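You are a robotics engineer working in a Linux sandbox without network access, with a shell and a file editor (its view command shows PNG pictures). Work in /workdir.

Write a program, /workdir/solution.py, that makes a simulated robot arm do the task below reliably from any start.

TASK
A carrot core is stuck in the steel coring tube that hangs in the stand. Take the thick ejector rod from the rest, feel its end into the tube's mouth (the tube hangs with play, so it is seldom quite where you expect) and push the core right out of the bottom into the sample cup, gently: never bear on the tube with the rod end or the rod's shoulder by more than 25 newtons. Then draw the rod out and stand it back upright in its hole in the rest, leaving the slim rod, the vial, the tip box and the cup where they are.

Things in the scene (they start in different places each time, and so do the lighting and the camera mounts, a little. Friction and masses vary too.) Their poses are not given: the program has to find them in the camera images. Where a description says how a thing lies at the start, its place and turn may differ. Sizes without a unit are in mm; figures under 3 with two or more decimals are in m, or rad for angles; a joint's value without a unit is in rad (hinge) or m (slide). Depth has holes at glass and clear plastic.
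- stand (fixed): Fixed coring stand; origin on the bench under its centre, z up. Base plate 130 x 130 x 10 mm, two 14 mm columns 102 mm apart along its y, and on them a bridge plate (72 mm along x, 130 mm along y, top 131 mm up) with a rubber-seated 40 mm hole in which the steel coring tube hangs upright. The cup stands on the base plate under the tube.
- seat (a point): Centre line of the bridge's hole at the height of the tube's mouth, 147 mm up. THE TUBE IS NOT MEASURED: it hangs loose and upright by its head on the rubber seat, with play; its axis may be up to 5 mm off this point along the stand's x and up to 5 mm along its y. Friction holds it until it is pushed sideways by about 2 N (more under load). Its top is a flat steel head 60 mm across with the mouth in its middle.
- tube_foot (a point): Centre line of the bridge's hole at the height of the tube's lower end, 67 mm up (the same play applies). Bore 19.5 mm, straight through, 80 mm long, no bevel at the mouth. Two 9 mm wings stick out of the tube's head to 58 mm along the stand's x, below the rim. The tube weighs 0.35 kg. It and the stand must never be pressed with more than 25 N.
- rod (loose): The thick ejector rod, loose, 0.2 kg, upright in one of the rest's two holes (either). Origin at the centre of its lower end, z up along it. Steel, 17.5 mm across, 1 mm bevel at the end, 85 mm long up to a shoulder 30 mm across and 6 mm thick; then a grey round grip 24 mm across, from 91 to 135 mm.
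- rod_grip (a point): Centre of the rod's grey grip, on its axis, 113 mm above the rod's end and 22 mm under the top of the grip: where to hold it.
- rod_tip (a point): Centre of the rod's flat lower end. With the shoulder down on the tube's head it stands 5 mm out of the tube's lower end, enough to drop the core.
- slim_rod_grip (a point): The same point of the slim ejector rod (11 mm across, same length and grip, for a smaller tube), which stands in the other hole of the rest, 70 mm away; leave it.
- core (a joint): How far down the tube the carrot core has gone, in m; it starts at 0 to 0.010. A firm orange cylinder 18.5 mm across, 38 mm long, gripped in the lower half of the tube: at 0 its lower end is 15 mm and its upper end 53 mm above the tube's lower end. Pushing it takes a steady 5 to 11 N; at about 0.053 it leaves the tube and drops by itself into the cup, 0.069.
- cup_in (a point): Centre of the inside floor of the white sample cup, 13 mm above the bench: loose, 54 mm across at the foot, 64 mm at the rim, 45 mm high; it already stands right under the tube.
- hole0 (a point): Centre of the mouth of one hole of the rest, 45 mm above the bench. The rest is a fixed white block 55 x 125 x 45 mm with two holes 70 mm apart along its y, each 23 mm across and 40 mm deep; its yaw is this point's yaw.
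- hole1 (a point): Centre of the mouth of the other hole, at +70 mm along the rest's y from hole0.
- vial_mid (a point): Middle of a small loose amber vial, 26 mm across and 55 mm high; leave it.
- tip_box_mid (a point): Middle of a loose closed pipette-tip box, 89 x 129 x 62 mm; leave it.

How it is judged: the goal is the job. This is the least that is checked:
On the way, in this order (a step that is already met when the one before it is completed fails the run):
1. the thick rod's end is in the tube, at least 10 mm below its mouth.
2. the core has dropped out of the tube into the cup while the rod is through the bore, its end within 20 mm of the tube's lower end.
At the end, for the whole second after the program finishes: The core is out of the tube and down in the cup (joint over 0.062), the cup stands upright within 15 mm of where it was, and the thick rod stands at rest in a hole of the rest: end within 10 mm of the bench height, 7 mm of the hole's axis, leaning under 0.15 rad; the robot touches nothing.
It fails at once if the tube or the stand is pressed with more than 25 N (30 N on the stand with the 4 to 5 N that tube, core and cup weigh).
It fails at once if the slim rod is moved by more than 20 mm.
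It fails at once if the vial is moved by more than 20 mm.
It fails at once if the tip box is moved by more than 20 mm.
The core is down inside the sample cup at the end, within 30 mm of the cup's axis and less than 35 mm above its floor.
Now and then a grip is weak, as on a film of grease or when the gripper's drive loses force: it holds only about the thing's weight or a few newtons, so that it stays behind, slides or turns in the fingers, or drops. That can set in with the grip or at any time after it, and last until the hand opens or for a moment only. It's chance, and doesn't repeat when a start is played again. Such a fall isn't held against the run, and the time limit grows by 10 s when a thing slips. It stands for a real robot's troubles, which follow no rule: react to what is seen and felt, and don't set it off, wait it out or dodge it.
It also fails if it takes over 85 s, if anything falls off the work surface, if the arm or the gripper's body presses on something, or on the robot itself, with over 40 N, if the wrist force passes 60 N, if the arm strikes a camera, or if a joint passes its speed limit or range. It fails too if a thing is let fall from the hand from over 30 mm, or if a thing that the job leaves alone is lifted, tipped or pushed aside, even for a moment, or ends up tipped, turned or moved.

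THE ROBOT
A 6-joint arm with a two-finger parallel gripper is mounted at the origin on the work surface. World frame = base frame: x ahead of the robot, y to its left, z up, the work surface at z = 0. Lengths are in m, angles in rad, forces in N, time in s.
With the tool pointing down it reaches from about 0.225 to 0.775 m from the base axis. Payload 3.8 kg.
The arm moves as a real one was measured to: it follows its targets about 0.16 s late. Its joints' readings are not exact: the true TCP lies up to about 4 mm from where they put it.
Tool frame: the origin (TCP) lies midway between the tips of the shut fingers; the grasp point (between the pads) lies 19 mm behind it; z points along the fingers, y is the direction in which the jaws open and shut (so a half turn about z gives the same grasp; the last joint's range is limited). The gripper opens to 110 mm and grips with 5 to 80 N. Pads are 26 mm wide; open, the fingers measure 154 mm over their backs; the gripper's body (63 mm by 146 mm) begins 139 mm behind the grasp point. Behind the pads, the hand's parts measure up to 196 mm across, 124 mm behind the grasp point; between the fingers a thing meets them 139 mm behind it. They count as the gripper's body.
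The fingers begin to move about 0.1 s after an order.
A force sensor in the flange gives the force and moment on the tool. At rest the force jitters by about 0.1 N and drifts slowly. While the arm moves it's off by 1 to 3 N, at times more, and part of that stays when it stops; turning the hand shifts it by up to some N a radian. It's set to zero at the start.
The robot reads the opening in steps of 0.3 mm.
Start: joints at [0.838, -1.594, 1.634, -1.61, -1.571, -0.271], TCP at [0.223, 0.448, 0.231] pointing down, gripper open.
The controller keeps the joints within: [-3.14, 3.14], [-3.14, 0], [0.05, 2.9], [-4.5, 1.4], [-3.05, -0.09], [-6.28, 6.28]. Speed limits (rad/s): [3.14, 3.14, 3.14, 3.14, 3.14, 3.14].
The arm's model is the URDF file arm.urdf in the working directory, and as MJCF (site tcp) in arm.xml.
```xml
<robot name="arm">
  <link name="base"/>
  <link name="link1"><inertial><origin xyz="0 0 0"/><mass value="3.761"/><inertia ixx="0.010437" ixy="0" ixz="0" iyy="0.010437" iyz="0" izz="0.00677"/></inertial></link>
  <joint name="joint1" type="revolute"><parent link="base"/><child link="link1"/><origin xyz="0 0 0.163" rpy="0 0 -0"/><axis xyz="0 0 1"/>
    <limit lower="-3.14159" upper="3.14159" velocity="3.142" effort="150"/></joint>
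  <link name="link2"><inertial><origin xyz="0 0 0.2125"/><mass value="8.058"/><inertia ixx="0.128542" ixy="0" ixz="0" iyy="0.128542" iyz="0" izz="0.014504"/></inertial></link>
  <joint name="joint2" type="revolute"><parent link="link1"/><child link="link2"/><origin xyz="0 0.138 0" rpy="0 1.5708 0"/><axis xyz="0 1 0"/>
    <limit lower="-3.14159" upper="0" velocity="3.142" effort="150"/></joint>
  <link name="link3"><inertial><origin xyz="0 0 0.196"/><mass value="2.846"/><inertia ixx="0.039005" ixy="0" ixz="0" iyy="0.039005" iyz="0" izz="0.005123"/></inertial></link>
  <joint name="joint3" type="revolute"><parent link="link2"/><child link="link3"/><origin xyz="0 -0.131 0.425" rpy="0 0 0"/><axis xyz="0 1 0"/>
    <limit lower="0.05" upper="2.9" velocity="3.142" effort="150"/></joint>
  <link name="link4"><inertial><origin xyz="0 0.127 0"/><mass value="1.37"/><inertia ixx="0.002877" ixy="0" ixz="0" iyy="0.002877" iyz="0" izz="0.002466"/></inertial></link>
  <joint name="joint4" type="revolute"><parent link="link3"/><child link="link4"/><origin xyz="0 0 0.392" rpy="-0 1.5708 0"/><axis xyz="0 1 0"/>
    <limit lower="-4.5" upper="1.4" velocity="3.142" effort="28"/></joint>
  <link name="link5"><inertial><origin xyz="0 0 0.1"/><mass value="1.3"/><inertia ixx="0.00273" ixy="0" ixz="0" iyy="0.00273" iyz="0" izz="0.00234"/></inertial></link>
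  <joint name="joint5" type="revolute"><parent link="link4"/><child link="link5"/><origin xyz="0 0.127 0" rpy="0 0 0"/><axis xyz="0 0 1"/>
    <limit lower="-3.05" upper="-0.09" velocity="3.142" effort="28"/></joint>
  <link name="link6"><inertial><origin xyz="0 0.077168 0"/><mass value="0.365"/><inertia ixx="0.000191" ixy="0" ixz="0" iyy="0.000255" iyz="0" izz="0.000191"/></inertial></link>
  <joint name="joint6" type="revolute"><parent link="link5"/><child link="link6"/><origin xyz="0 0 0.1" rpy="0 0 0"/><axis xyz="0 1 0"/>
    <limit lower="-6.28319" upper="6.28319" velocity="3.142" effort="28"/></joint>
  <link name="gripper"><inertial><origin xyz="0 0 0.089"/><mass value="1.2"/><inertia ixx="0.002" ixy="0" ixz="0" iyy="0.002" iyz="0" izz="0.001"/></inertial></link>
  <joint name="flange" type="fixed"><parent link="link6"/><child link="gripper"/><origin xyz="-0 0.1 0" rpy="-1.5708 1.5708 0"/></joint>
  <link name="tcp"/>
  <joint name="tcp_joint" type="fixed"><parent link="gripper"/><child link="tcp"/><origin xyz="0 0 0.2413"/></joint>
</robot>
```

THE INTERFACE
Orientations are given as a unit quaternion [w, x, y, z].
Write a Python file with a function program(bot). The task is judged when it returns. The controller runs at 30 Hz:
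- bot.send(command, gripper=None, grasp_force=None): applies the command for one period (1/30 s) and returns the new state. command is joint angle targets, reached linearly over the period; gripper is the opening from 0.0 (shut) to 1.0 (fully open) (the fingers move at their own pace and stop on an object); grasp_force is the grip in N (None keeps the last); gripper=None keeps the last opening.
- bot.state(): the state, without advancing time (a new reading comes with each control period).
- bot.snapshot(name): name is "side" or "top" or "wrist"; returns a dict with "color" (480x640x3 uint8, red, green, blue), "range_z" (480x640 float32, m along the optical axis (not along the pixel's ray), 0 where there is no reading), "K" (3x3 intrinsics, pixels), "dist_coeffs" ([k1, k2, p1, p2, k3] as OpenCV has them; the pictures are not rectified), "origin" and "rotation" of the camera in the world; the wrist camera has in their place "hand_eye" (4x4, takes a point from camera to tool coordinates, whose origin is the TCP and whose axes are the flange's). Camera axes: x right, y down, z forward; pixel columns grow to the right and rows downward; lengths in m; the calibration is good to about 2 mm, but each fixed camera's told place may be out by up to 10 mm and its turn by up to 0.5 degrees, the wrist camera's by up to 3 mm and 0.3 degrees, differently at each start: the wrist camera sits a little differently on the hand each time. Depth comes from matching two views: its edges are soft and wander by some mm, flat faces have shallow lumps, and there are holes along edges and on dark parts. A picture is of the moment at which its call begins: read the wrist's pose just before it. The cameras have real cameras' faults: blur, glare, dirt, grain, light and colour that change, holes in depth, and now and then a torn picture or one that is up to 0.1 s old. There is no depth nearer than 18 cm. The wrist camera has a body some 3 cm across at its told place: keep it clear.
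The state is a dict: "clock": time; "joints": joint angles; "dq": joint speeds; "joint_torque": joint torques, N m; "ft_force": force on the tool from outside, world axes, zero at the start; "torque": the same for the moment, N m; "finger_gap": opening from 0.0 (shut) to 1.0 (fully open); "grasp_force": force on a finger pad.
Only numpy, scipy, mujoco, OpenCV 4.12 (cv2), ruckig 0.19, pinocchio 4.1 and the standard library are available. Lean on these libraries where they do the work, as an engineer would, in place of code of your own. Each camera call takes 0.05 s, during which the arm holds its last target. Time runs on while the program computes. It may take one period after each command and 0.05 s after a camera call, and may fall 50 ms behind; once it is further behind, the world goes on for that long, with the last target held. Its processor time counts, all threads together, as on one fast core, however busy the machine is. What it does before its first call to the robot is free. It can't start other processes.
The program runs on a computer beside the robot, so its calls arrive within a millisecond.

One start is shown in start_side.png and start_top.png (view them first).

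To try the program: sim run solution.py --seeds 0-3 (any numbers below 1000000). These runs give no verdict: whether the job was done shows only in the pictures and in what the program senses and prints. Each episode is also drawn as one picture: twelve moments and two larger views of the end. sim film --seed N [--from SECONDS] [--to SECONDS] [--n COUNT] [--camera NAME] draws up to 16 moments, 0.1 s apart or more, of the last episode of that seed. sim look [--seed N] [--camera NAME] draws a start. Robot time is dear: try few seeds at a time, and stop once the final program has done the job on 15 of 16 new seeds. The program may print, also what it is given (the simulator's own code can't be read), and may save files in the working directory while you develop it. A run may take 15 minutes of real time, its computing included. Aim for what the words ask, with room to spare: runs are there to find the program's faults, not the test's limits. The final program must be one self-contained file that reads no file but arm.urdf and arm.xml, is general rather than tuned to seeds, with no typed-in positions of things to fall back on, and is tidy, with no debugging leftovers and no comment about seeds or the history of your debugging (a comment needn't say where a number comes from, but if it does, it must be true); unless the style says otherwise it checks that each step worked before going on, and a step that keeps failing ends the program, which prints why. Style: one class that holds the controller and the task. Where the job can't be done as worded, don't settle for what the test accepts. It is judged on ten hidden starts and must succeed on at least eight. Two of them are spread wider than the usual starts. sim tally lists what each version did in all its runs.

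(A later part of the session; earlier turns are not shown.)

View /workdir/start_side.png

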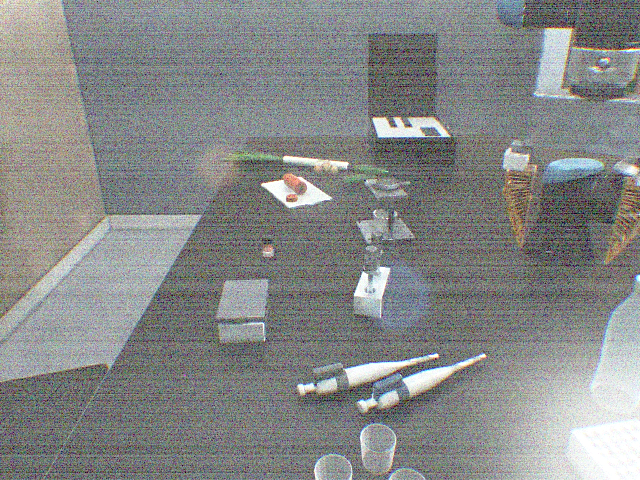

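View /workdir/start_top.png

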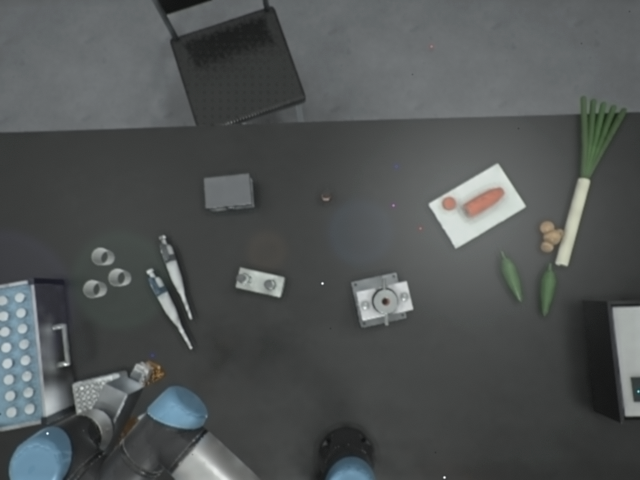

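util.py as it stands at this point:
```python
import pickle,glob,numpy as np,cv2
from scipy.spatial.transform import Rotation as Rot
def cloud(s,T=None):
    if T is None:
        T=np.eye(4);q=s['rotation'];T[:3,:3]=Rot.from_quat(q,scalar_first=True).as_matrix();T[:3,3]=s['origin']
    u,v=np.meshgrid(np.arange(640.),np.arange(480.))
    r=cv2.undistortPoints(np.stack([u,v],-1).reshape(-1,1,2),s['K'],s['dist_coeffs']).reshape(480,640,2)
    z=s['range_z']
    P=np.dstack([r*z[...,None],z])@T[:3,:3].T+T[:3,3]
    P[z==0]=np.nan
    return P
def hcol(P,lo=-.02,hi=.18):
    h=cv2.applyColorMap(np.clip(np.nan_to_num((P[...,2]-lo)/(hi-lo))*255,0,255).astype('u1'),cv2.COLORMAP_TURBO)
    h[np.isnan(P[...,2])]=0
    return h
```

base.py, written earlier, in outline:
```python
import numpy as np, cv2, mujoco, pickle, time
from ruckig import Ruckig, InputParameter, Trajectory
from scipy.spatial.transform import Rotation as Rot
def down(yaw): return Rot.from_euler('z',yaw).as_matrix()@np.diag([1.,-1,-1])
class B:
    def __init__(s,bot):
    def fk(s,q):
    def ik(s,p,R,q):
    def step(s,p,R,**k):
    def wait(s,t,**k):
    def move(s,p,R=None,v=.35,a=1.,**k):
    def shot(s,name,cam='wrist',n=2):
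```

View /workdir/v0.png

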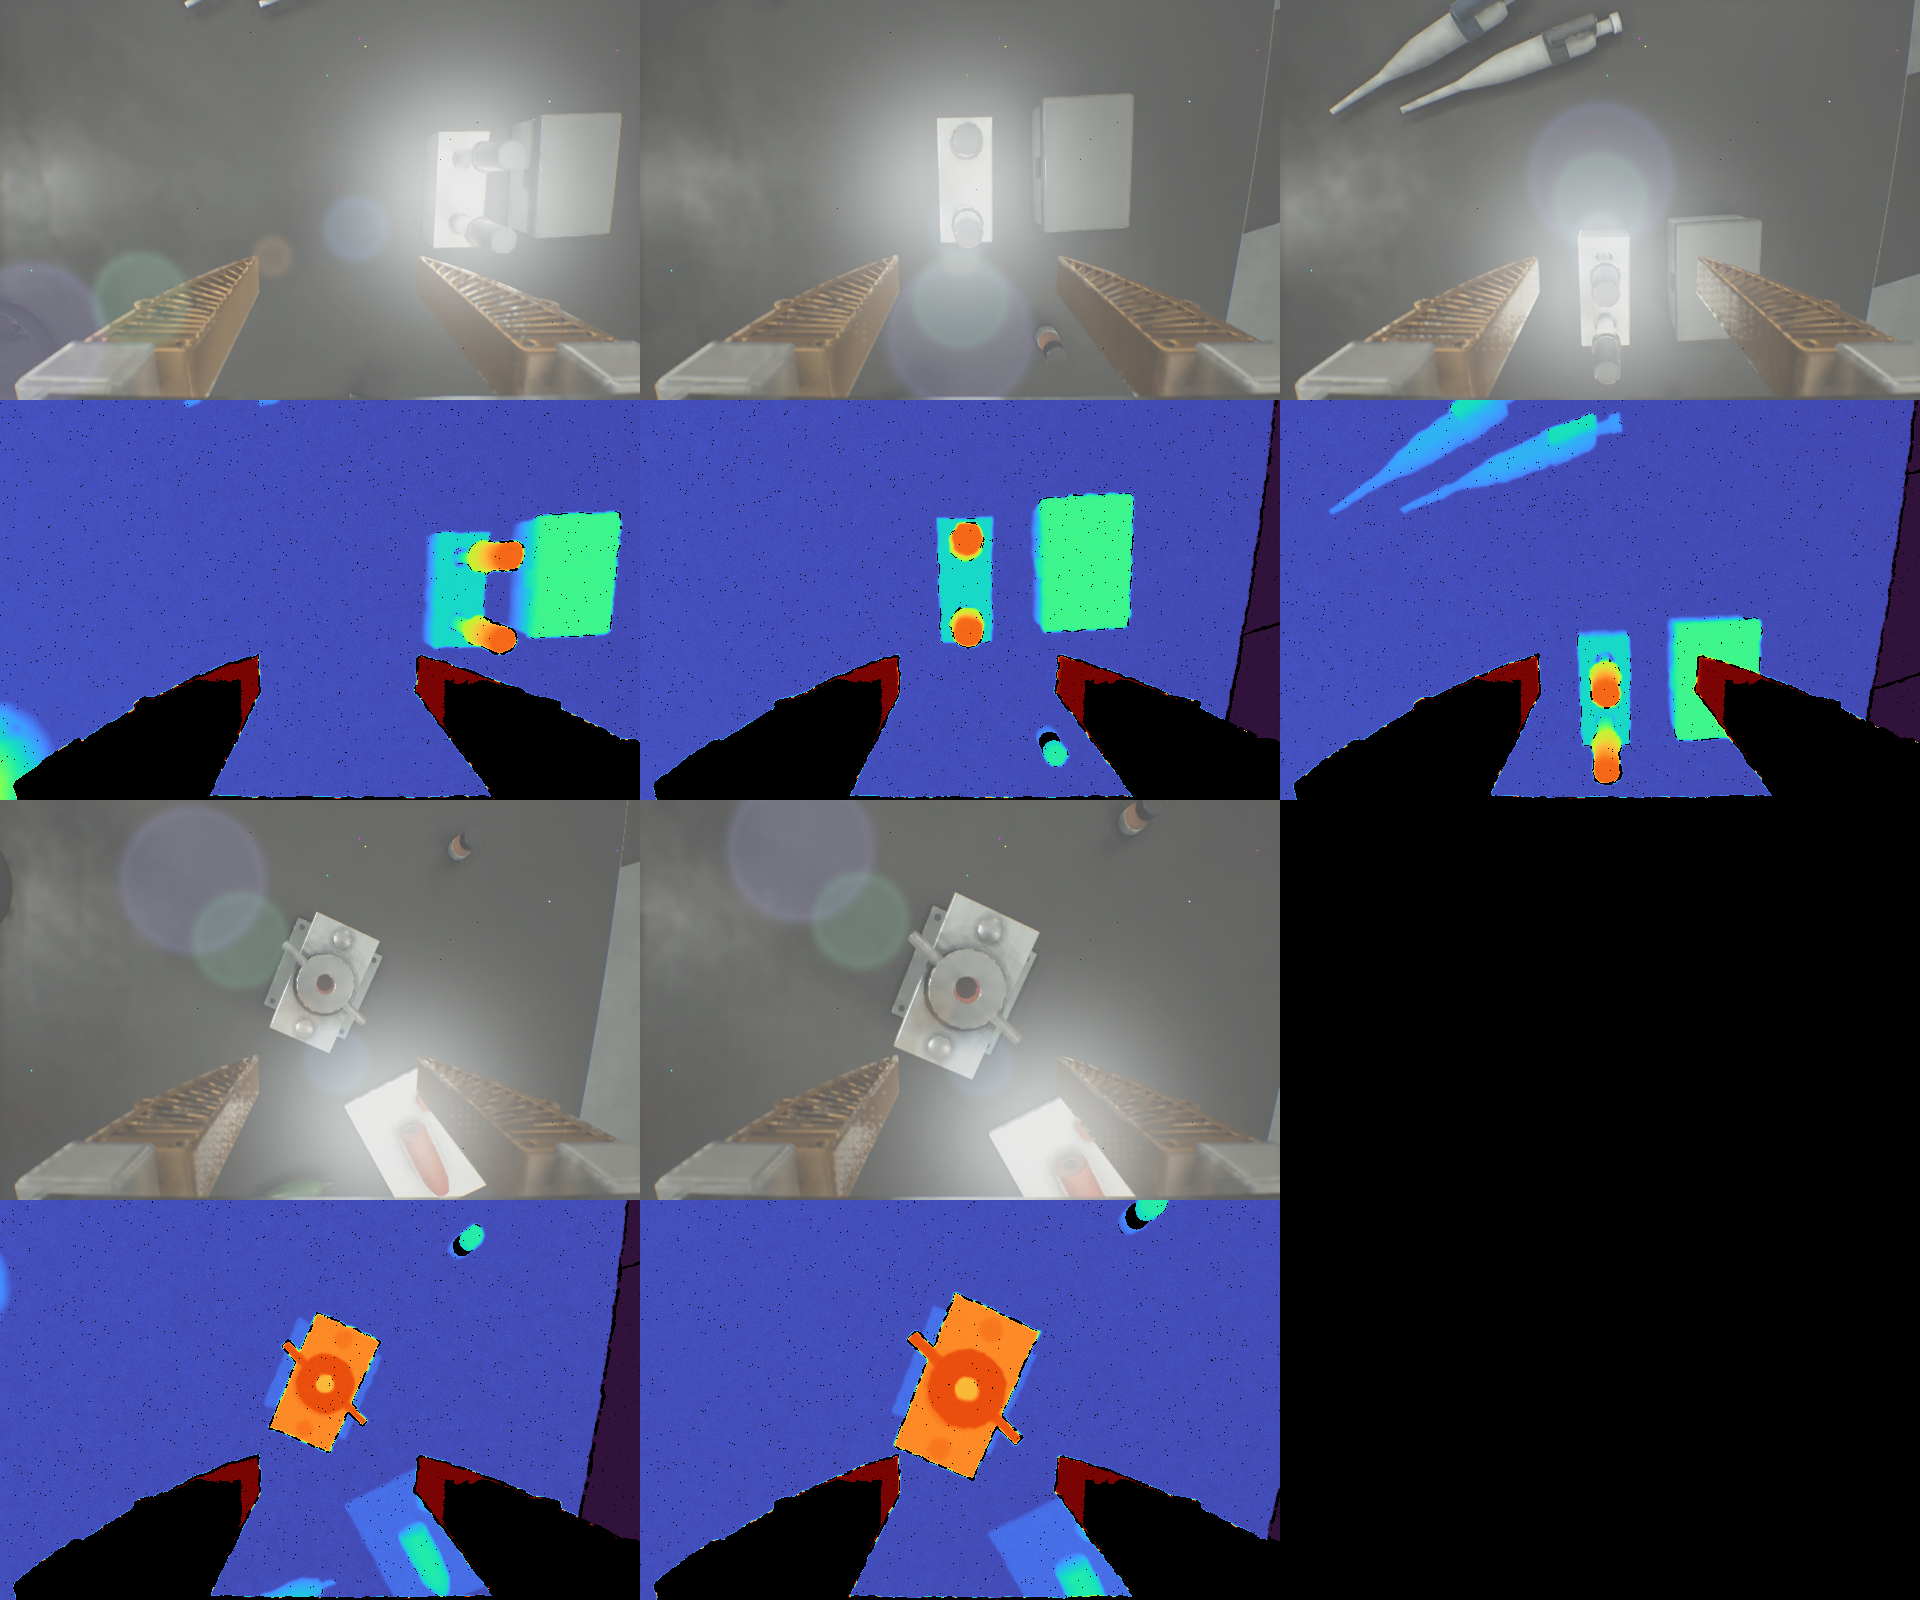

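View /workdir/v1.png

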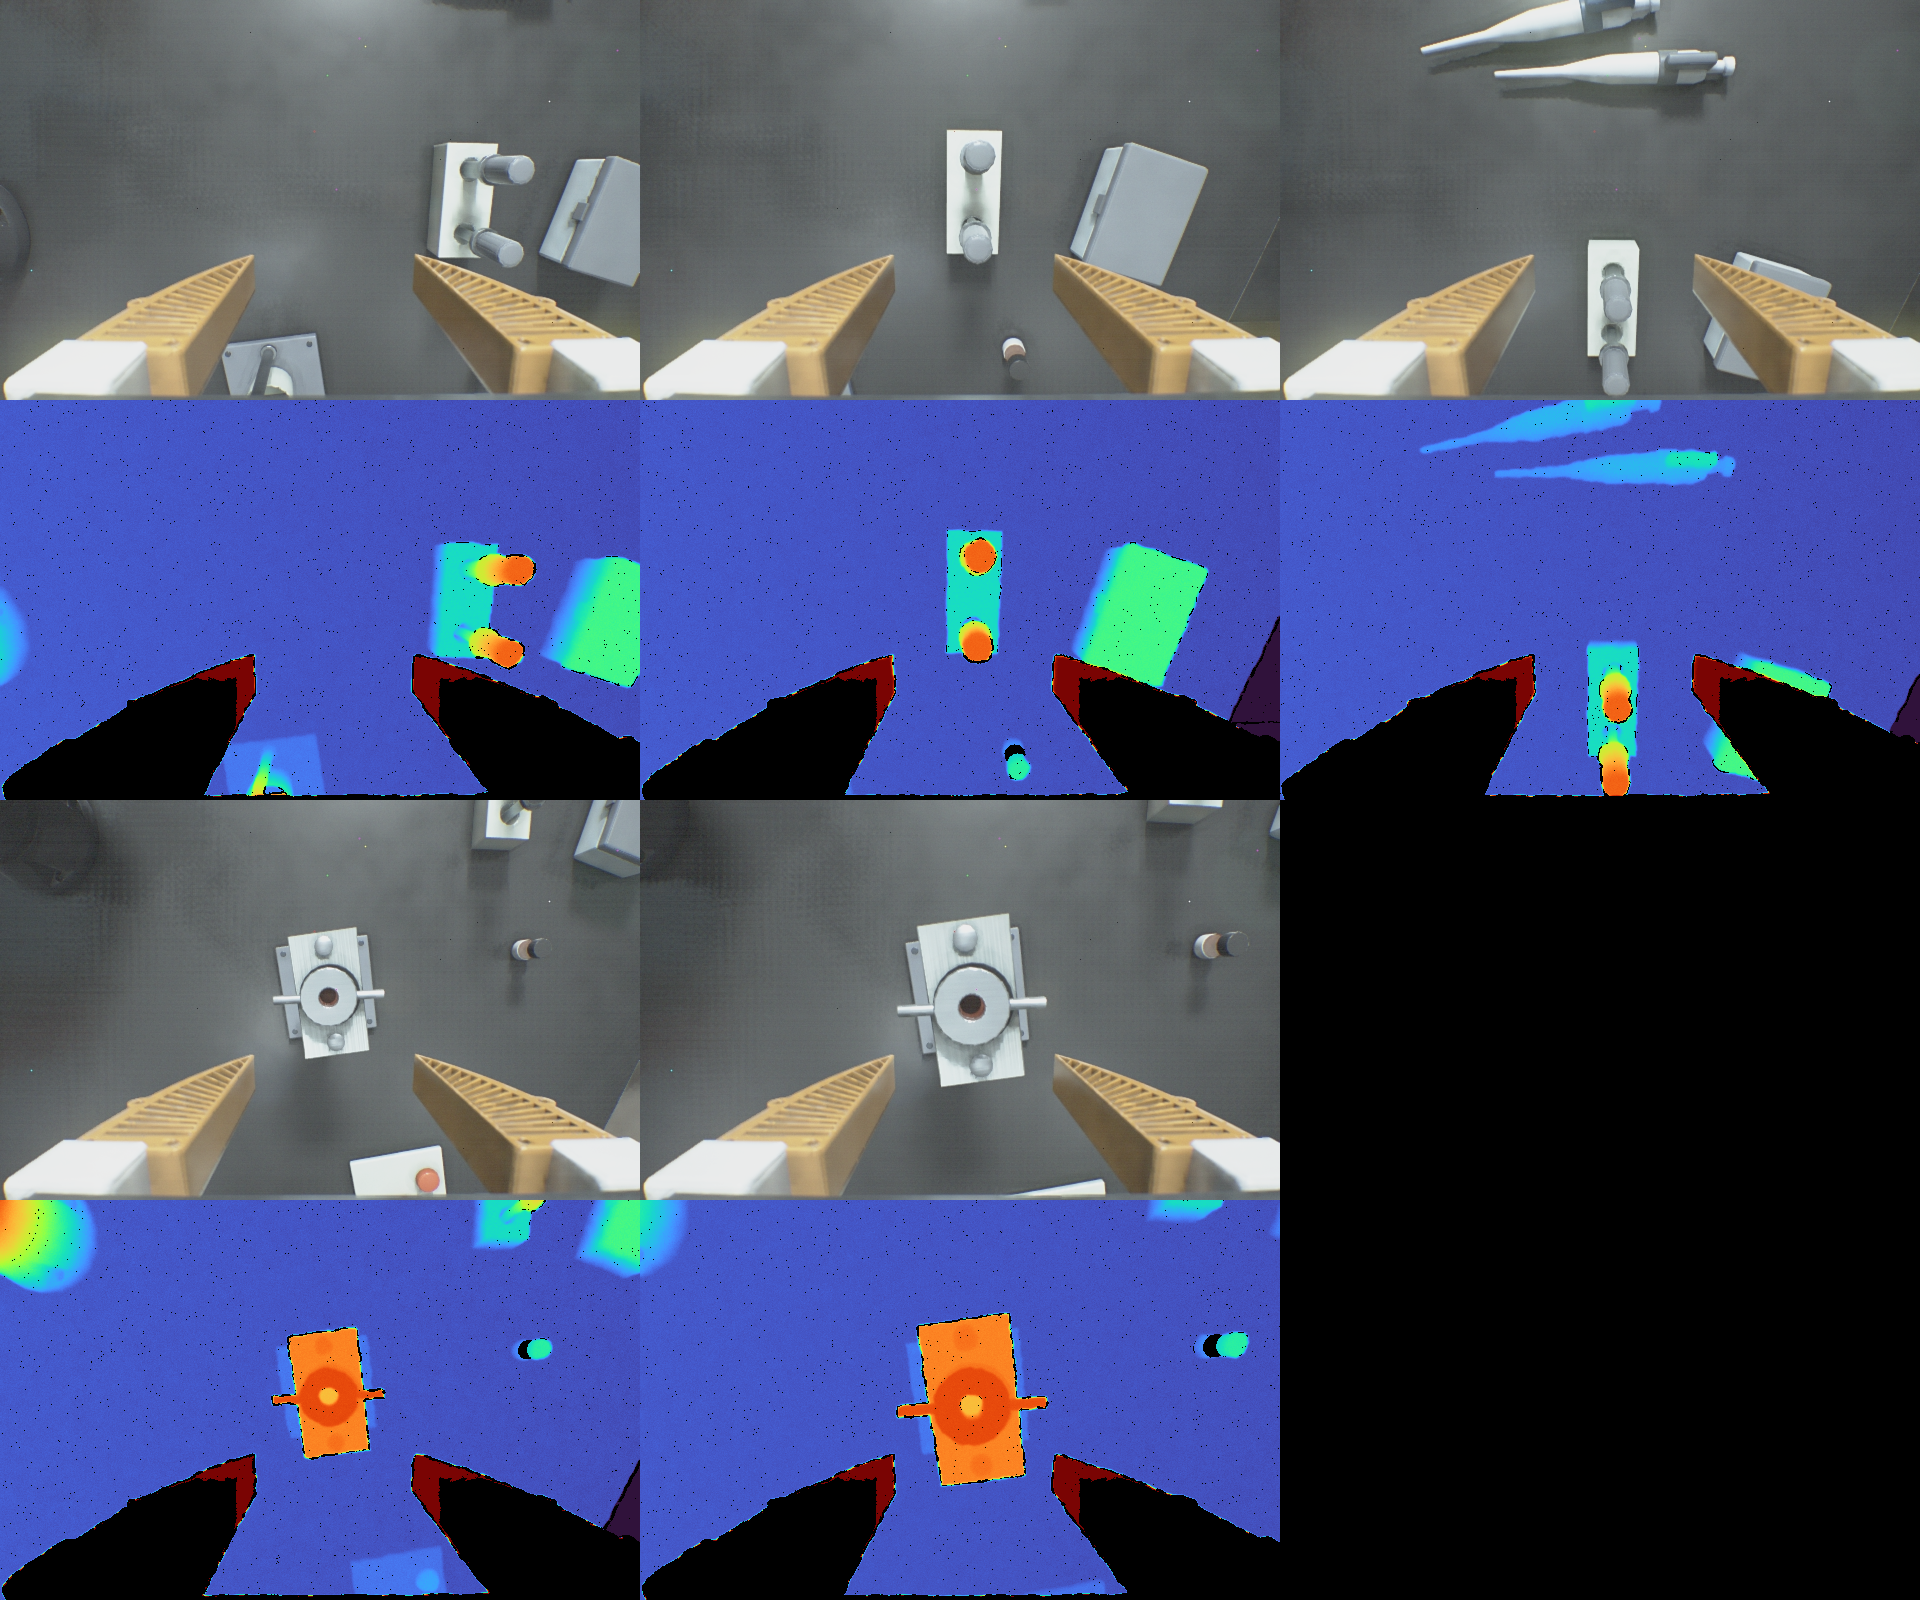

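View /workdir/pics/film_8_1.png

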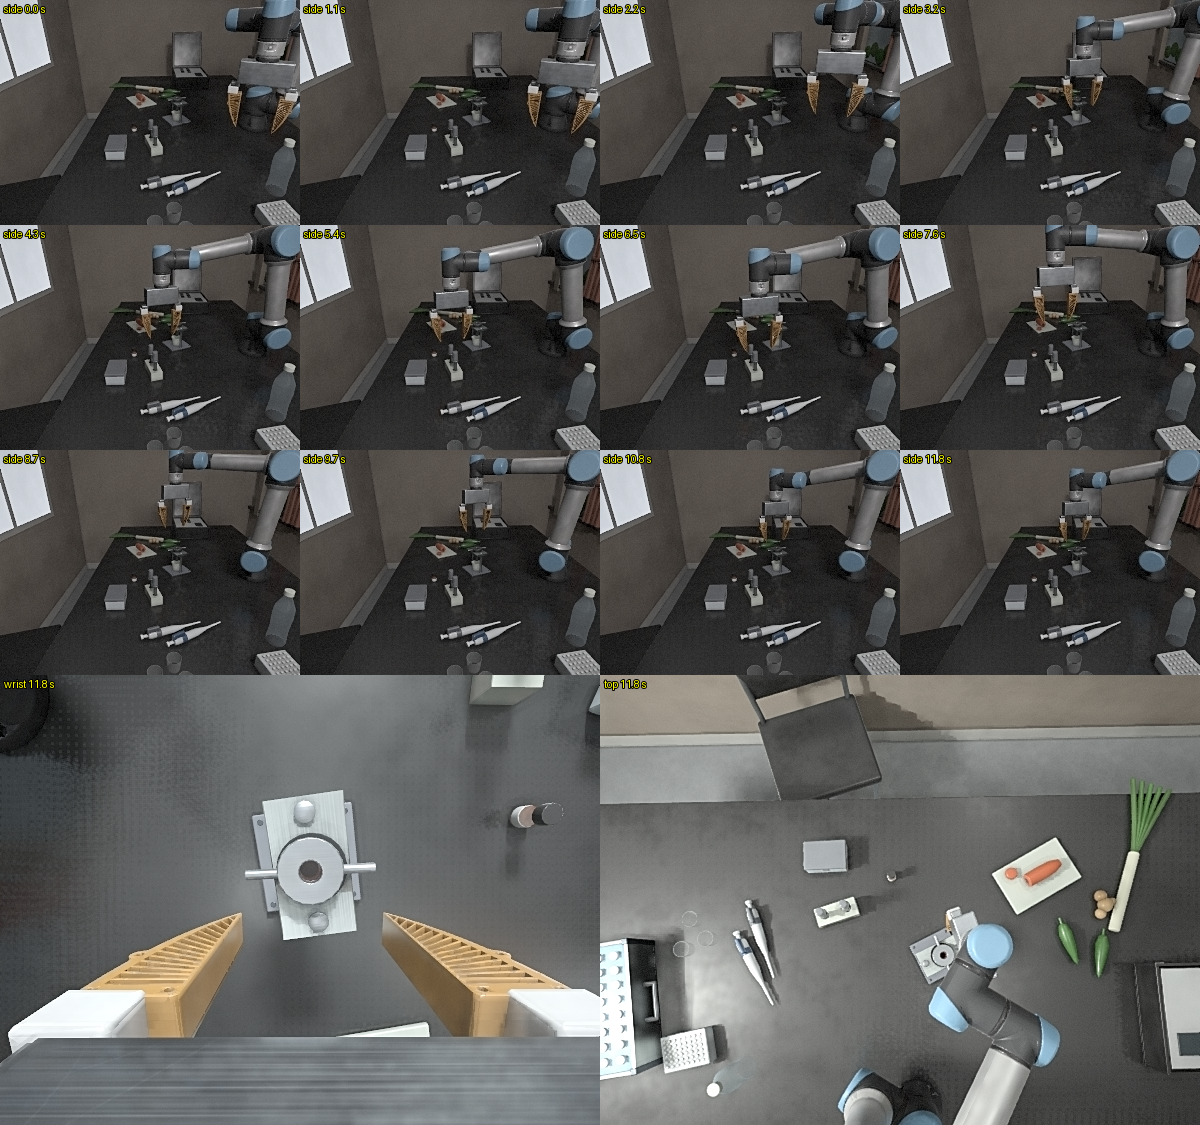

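```bash
cd /workdir; cat >> util.py <<'E'
def ortho(s,c,half=.045,res=.00025):
    g=np.arange(-half,half,res);X,Y=np.meshgrid(g,g)
    W=np.stack([X+c[0],Y+c[1],X*0+c[2]],-1).reshape(-1,3);T=s['T']
    C=(W-T[:3,3])@T[:3,:3]
    uv=cv2.projectPoints(C,np.zeros(3),np.zeros(3),s['K'],s['dist_coeffs'])[0].reshape(len(g),len(g),2).astype('f4')
    P=cloud(s,T)
    return cv2.remap(s['color'],uv,None,cv2.INTER_CUBIC),cv2.remap(P.astype('f4'),uv,None,cv2.INTER_NEAREST)
E
python - <<'E'
from util import *
from base import coarse
rows=[]
for k,f in enumerate(sorted(glob.glob('data/c1*'))):
    sh,log=pickle.load(open(f,'rb'))
    st,r=coarse(sh['top'][0]); a=[];b=[]
    for n,c,rad in(('stand',st,.04),('stand2',st,.04),('above',r[0],.025),('above',r[1],.025),('obl',r[0],.025),('obl',r[1],.025)):
      for s in sh[n]:
        P=cloud(s,s['T']);Q=P[np.linalg.norm(P[...,:2]-c[:2],axis=-1)<rad]; top=np.percentile(Q[:,2],90);Q=Q[Q[:,2]>top-.004]
        cc=Q.mean(0);tb=P[abs(P[...,2])<.008];print(n,np.round(cc*1e3,2),'table',np.round(np.linalg.lstsq(np.c_[tb[:,:2]-cc[:2],np.ones(len(tb))],tb[:,2])[0]*1e3,2))
      im,H=ortho(s,cc,.04)
      im=cv2.normalize(im,None,0,255,cv2.NORM_MINMAX)
      h=hcol(H,cc[2]-.03,cc[2]+.005)
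      for x in(im,h):
        for rr in((.03,.00975) if rad>.03 else (.012,)): 
            for t in np.arange(0,6.28,.2): cv2.circle(x,(int(160+rr/.00025*np.cos(t)),int(160+rr/.00025*np.sin(t))),1,(255,0,255),-1)
      a.append(im[...,::-1]);b.append(h)
    rows+=[np.hstack(a),np.hstack(b)]
cv2.imwrite('v.png',np.vstack(rows))
L=log
e=np.array([l[1]-l[0] for l in L]);F=np.array([l[2]['ft_force'] for l in L])
np.set_printoptions(precision=2,suppress=True)
for i in range(0,len(L),4):print(i,e[i]*1e3,F[i],L[i][2]['torque'])
E
```

View /workdir/v.png

```text
stand [ 524.64 -144.55  143.71] table [ 0.34 -3.11 -2.75]
stand [ 524.69 -144.72  143.72] table [ 0.34 -3.1  -2.76]
stand2 [ 524.37 -144.23  143.78] table [ 0.13 -3.52 -2.75]
stand2 [ 524.32 -144.47  143.78] table [ 0.08 -3.41 -2.73]
above [603.51 185.62 136.36] table [-1.99 -1.51 -3.33]
above [603.67 185.59 136.36] table [-1.98 -1.59 -3.32]
above [602.6  254.12 136.42] table [-1.99 -1.51 -3.43]
above [602.68 254.35 136.32] table [-1.98 -1.59 -3.43]
obl [602.1  185.01 136.09] table [-2.37 -1.74 -3.29]
obl [602.03 185.02 136.08] table [-2.33 -1.81 -3.28]
obl [600.23 253.74 136.16] table [-2.37 -1.74 -3.41]
obl [600.43 253.89 136.08] table [-2.33 -1.81 -3.4 ]
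stand [432.44 -79.66 145.35] table [-2.58 -1.52 -1.19]
stand [432.23 -79.61 145.4 ] table [-2.57 -1.55 -1.19]
stand2 [432.44 -79.31 145.35] table [-2.91 -0.95 -1.31]
stand2 [432.41 -79.26 145.4 ] table [-2.9  -1.   -1.29]
above [581.47 191.49 137.64] table [-4.01 -3.34 -1.8 ]
above [581.59 191.49 137.67] table [-4.03 -3.35 -1.8 ]
above [561.15 258.25 137.64] table [-4.01 -3.34 -1.94]
above [561.1  258.2  137.67] table [-4.03 -3.35 -1.94]
obl [579.74 190.67 137.1 ] table [-4.04 -3.56 -1.99]
obl [579.7  190.59 137.09] table [-4.06 -3.54 -2.  ]
obl [558.85 257.87 137.05] table [-4.04 -3.56 -2.14]
obl [558.8  258.01 137.04] table [-4.06 -3.54 -2.15]
0 [ 0.    0.   -0.05] [0.1  0.12 0.14] [ 0.01 -0.    0.  ]
4 [-0.05 -0.05 -5.64] [-0.08  0.08 -0.74] [ 0.   -0.01 -0.  ]
8 [ -0.1   -0.11 -17.27] [ 0.22  0.46 -0.94] [ 0. -0. -0.]
12 [  0.06   0.06 -16.24] [ 0.57  0.17 -0.31] [ 0.01 -0.   -0.  ]
16 [ 0.17  0.19 -5.25] [0.4  0.38 0.76] [ 0.01 -0.01  0.  ]
20 [-1.62  2.48 -0.4 ] [-0.17  0.26 -0.04] [ 0.04  0.02 -0.  ]
24 [-9.64 13.62  3.4 ] [-0.82  1.62  0.3 ] [ 0.15  0.12 -0.01]
28 [-20.14  28.7    7.68] [ 0.23  2.33 -0.1 ] [ 0.2   0.15 -0.01]
32 [-27.11  39.2   10.58] [0.93 2.67 0.26] [ 0.13  0.08 -0.01]
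36 [-28.77  42.12  11.39] [ 1.63  1.43 -0.83] [ 0.04  0.02 -0.  ]
40 [-29.04  42.77  11.52] [1.29 2.14 0.68] [ 0.02 -0.01  0.01]
44 [-29.12  42.97  11.52] [ 2.16  2.45 -0.54] [ 0.01 -0.    0.01]
48 [-29.17  43.09  11.5 ] [2.61 3.   1.77] [ 0.02 -0.01  0.02]
52 [-27.99  41.45  10.99] [2.13 2.64 1.52] [ 0.   -0.02  0.02]
56 [-20.82  31.     8.22] [1.98 3.44 0.15] [-0.12 -0.11  0.03]
60 [-10.65  15.8    4.11] [ 3.21  2.89 -0.51] [-0.17 -0.15  0.05]
64 [-2.86  4.18  1.07] [3.09 3.62 0.24] [-0.11 -0.1   0.05]
68 [-0.58  0.81  0.17] [ 2.56  4.3  -0.11] [-0.   -0.03  0.04]
72 [-0.11  0.15  0.02] [2.44 4.65 0.27] [ 0.02 -0.02  0.04]
76 [-0.05 -0.    0.01] [2.09 4.49 0.02] [ 0.03 -0.02  0.04]
80 [-5.41 -1.28  0.76] [1.69 4.48 0.1 ] [0.01 0.07 0.04]
84 [-20.73  -5.11   3.02] [ 0.29  4.22 -0.26] [-0.02  0.2   0.04]
88 [-38.11  -9.49   5.8 ] [0.83 4.47 0.42] [-0.02  0.22  0.04]
92 [-44.64 -11.27   7.12] [1.49 3.53 0.2 ] [0.01 0.06 0.04]
96 [-34.64  -8.86   5.64] [ 3.79  3.79 -0.24] [ 0.07 -0.16  0.04]
100 [-17.31  -4.49   2.66] [3.21 4.15 0.33] [ 0.09 -0.24  0.04]
104 [-4.52 -1.22  0.46] [3.25 4.12 0.48] [ 0.07 -0.15  0.04]
108 [-0.91 -0.25  0.02] [ 2.29  4.23 -0.06] [ 0.04 -0.04  0.04]
112 [-0.19 -0.05 -0.02] [2.46 4.24 0.09] [ 0.03 -0.02  0.04]
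116 [ 0.   -0.05 -0.  ] [2.06 4.35 0.29] [ 0.03 -0.01  0.03]
120 [ 1.72 -5.36 -0.01] [2.33 3.75 0.28] [-0.05 -0.04  0.04]
124 [  6.65 -20.7   -0.04] [2.69 1.85 0.03] [-0.18 -0.08  0.04]
128 [ 11.62 -35.66  -0.03] [ 2.78  3.13 -0.02] [-0.17 -0.07  0.04]
132 [ 12.12 -36.54   0.01] [ 2.18  4.55 -0.05] [ 0.03 -0.02  0.04]
136 [  7.71 -22.96   0.03] [ 2.41  6.3  -0.42] [0.21 0.05 0.04]
140 [ 2.49 -7.4   0.01] [ 1.86  5.24 -0.25] [0.23 0.06 0.04]
144 [ 0.48 -1.46 -0.01] [ 2.25  4.51 -0.18] [0.09 0.01 0.04]
148 [ 0.08 -0.26 -0.01] [2.39 4.   0.04] [ 0.04 -0.01  0.05]
152 [ 0.01 -0.05 -0.01] [ 2.3   3.95 -0.31] [ 0.03 -0.01  0.04]
156 [-0.47  1.41 -2.61] [ 2.06  3.79 -0.17] [ 0.04 -0.01  0.04]
160 [ -2.85   8.35 -14.82] [ 2.16  4.6  -1.14] [0.12 0.02 0.04]
164 [ -5.48  16.77 -29.53] [ 1.34  5.27 -1.81] [0.14 0.03 0.04]
168 [ -5.8   19.25 -33.59] [ 1.14  5.02 -0.88] [ 0.06 -0.01  0.05]
172 [ -3.62  13.45 -23.2 ] [3.27 3.64 0.1 ] [-0.05 -0.04  0.04]
176 [-1.08  5.02 -8.49] [1.8  3.72 0.35] [-0.08 -0.04  0.04]
180 [ 0.29  2.3  -1.74] [2.25 3.7  0.59] [ 0.   -0.03  0.04]
184 [ 3.95 12.41 -0.41] [2.86 5.24 0.29] [ 0.18 -0.06  0.04]
188 [ 9.7  29.67 -0.16] [2.58 5.62 0.09] [ 0.26 -0.08  0.04]
192 [14.85 44.37  0.03] [3.03 5.36 0.71] [ 0.22 -0.07  0.05]
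196 [16.77 48.94  0.26] [ 1.59  5.55 -0.03] [ 0.08 -0.03  0.04]
200 [17.25 49.77  0.35] [2.02 4.4  1.12] [ 0.03 -0.02  0.05]
204 [17.36 49.93  0.32] [2.63 4.85 0.38] [ 0.03 -0.01  0.04]
208 [17.39 49.99  0.26] [ 1.41  4.52 -0.13] [ 0.03 -0.02  0.04]
212 [17.19 49.34  0.19] [2.17 4.26 1.1 ] [ 0.03 -0.01  0.04]
216 [14.04 39.92  0.12] [1.44 3.77 0.09] [-0.11  0.02  0.05]
220 [ 8.24 23.05  0.11] [ 1.79  3.15 -0.06] [-0.19  0.05  0.05]
224 [ 2.63  7.23 -0.  ] [ 2.34  3.33 -0.27] [-0.17  0.05  0.05]
228 [ 0.54  1.44 -0.01] [ 1.76  4.18 -0.12] [-0.02  0.    0.04]
232 [0.11 0.27 0.  ] [ 2.56  4.29 -0.15] [ 0.03 -0.01  0.04]
236 [0.02 0.05 0.  ] [2.74 4.17 0.02] [ 0.04 -0.02  0.04]
240 [ 0.03 -0.01  3.03] [2.47 4.44 0.3 ] [ 0.04 -0.01  0.05]
244 [ 0.17 -0.1  17.17] [2.73 4.69 1.64] [ 0.03 -0.01  0.04]
248 [ 0.39 -0.25 31.52] [2.81 3.76 1.56] [ 0.03 -0.01  0.05]
252 [ 0.43 -0.27 30.63] [3.42 3.95 0.94] [ 0.03 -0.02  0.04]
256 [ 0.12 -0.08 15.72] [ 2.36  4.01 -1.43] [ 0.03 -0.02  0.05]
260 [-0.11  0.07  3.85] [ 3.19  4.   -0.26] [ 0.02 -0.01  0.04]
264 [-0.05  0.02  0.76] [ 2.96  3.93 -0.05] [ 0.04 -0.01  0.04]
268 [-0.01  0.    0.15] [2.33 3.83 0.4 ] [ 0.04 -0.02  0.04]
```

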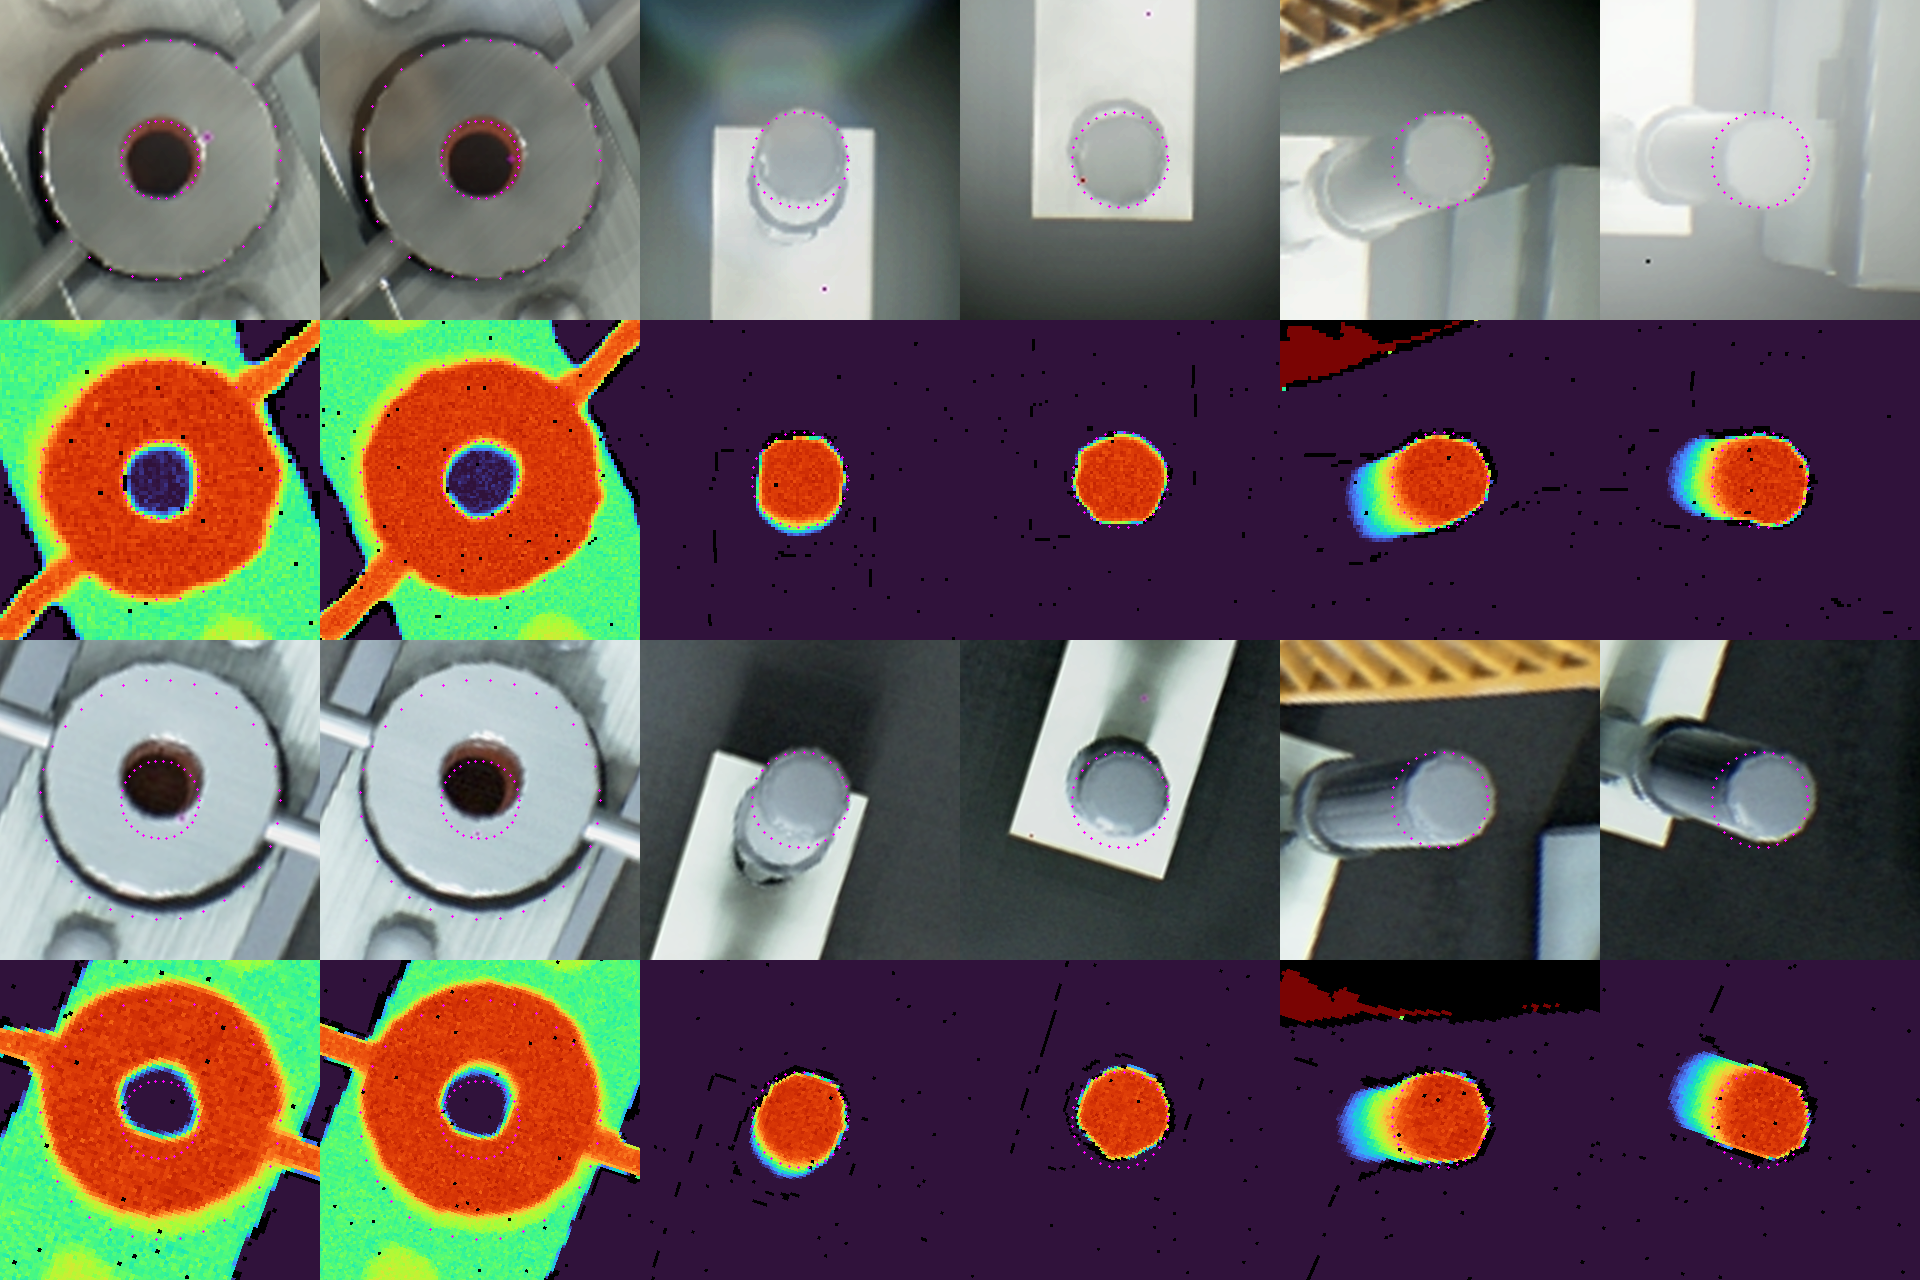

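```bash
cd /workdir; cat > cap2.py <<'E'
import sys; sys.path.insert(0,'/workdir')
exec(open('base.py').read())
from util import cloud
def top(b,name,c,rad):
    o=[]
    for s in b.shots[name]:
        P=cloud(s,s['T']);cc=c
        for _ in range(3):
            Q=P[(np.linalg.norm(P[...,:2]-cc[:2],axis=-1)<rad)&(P[...,2]<.16)]; t=np.percentile(Q[:,2],90);cc=Q[Q[:,2]>t-.003].mean(0)
        o.append(cc)
    return np.mean(o,0)
def program(bot):
    b=B(bot); b.shot('top','top',1); b.shot('start')
    st,r=coarse(b.shots['top'][0])
    c=(r[0]+r[1])/2; d=r[1]-r[0]; yaw=np.arctan2(d[1],d[0]); 
    y0=np.arctan2(b.R[1,0],b.R[0,0]); yaw=yaw+np.pi*round((y0-yaw)/np.pi); R=down(yaw)
    n=R[:,1]*np.sign(R[0,1])
    Rt=Rot.from_rotvec(np.cross([0,0,-1],n)*.55).as_matrix()@R
    b.move(b.p+[0,0,.03])
    b.move(np.r_[c[:2],.15]-n*.12+R[:,0]*.07,Rt); b.wait(.4); b.shot('obl'); print(b.q)
    b.move(np.r_[c[:2],.19]-n*.06+R[:,0]*.07,R)
    b.move(np.r_[c[:2],.17]+R[:,0]*.07,R); b.wait(.4); b.shot('above')
    r=[top(b,'above',x,.025) for x in r]
    w=[]
    for x in r:
        P=np.concatenate([cloud(s,s['T']).reshape(-1,3) for s in b.shots['obl']])
        Q=P[(np.linalg.norm(P[:,:2]-x[:2],axis=1)<.018)&(P[:,2]>.055)&(P[:,2]<.075)]
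        w.append(len(Q))
    print(r,w); x=r[int(np.argmax(w))]
    b.move(np.r_[x[:2],.17],gripper=.5); b.move(np.r_[x[:2],x[2]-.041],v=.15); b.wait(.3); b.shot('pre')
    b.wait(1.,gripper=0,grasp_force=60); b.shot('held0')
    b.move(b.p+[0,0,.05],v=.1); b.wait(.3); b.shot('held1')
    b.move(b.p+[0,0,.12]);b.wait(.3); b.shot('held2'); b.shot('side','side',1)
    b.move(np.r_[st[:2],b.p[2]]+R[:,0]*.069); b.wait(.4); b.shot('stand')
    t=top(b,'stand',st,.034); print(t)
    b.move(np.r_[t[:2],t[2]+.094+.008]); b.wait(.5); b.shot('over')
    f0=np.mean([l[2]['ft_force'] for l in b.log[-5:]],0)
    while b.p[2]>t[2]+.094-.092:
        dep=t[2]+.094-b.p[2]
        b.step(b.p-[0,0,DT*(.005 if dep<.004 or dep>.075 else .015)],R)
        if np.linalg.norm(b.st['ft_force']-f0)>16: break
    b.move(b.p+[0,0,.002]); b.shot('in')
    b.move(np.r_[t[:2],.27],v=.1); b.move(b.p+R[:,0]*.069); b.wait(.3); b.shot('after')
    b.move(np.r_[x[:2],.27]); b.move(np.r_[x[:2],.15]); b.wait(.3)
    f0=b.st['ft_force']
    while b.p[2]>x[2]-.045:
        b.step(b.p-[0,0,DT*(.005 if b.p[2]>.135 or b.p[2]<.103 else .02)],R)
        if np.linalg.norm(b.st['ft_force']-f0)>8: break
    b.wait(.7,gripper=.5); b.move(b.p+[0,0,.08])
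    pickle.dump((b.shots,b.log,x,t),open(f'data/c2_{time.time():.0f}.pkl','wb'))
E
sim run cap2.py --seeds 3; python - <<'E'
from util import *
ims=[]
for f in sorted(glob.glob('data/s0*')):
    s=pickle.load(open(f,'rb'))['wrist'][0];P=cloud(s,s['hand_eye']).reshape(-1,3);P=P[P[:,2]<.01]*1e3
    im=np.zeros((700,600,3),'u1')
    for p in P:
        cv2.circle(im,(int(300+p[1]*4),int(250+p[2]*4)),1,(255,255,255),-1);cv2.circle(im,(int(300+p[1]*4),int(400+p[0]*4)),1,(0,255,255),-1);cv2.circle(im,(int(300+p[0]*4),int(690+p[2]*4)),1,(255,255,0),-1)
    ims.append(im)
cv2.imwrite('v.png',np.vstack([np.hstack(ims[:3]),np.hstack(ims[3:])]))
E
```

View /workdir/v.png

```text
seed 3: ran (39.68 s, 0.98 s of it while the program computed)
  peaks (forces smoothed over 0.04 s; joint_speed as a share of its limit): {'wrist_N': 14.78, 'joint_speed': 0.76}
  printed:
    [-0.49960014 -2.53055926  2.54462541 -1.99259076 -1.19074785 -2.28041929]
    [array([0.45706313, 0.17836672, 0.13879723]), array([0.43940305, 0.24455971, 0.13878887])] [418, 319]
    [ 0.55273087 -0.12236127  0.14574788]
seed 3 drawn, picture: /workdir/pics/film_9_3.png
1 run
```

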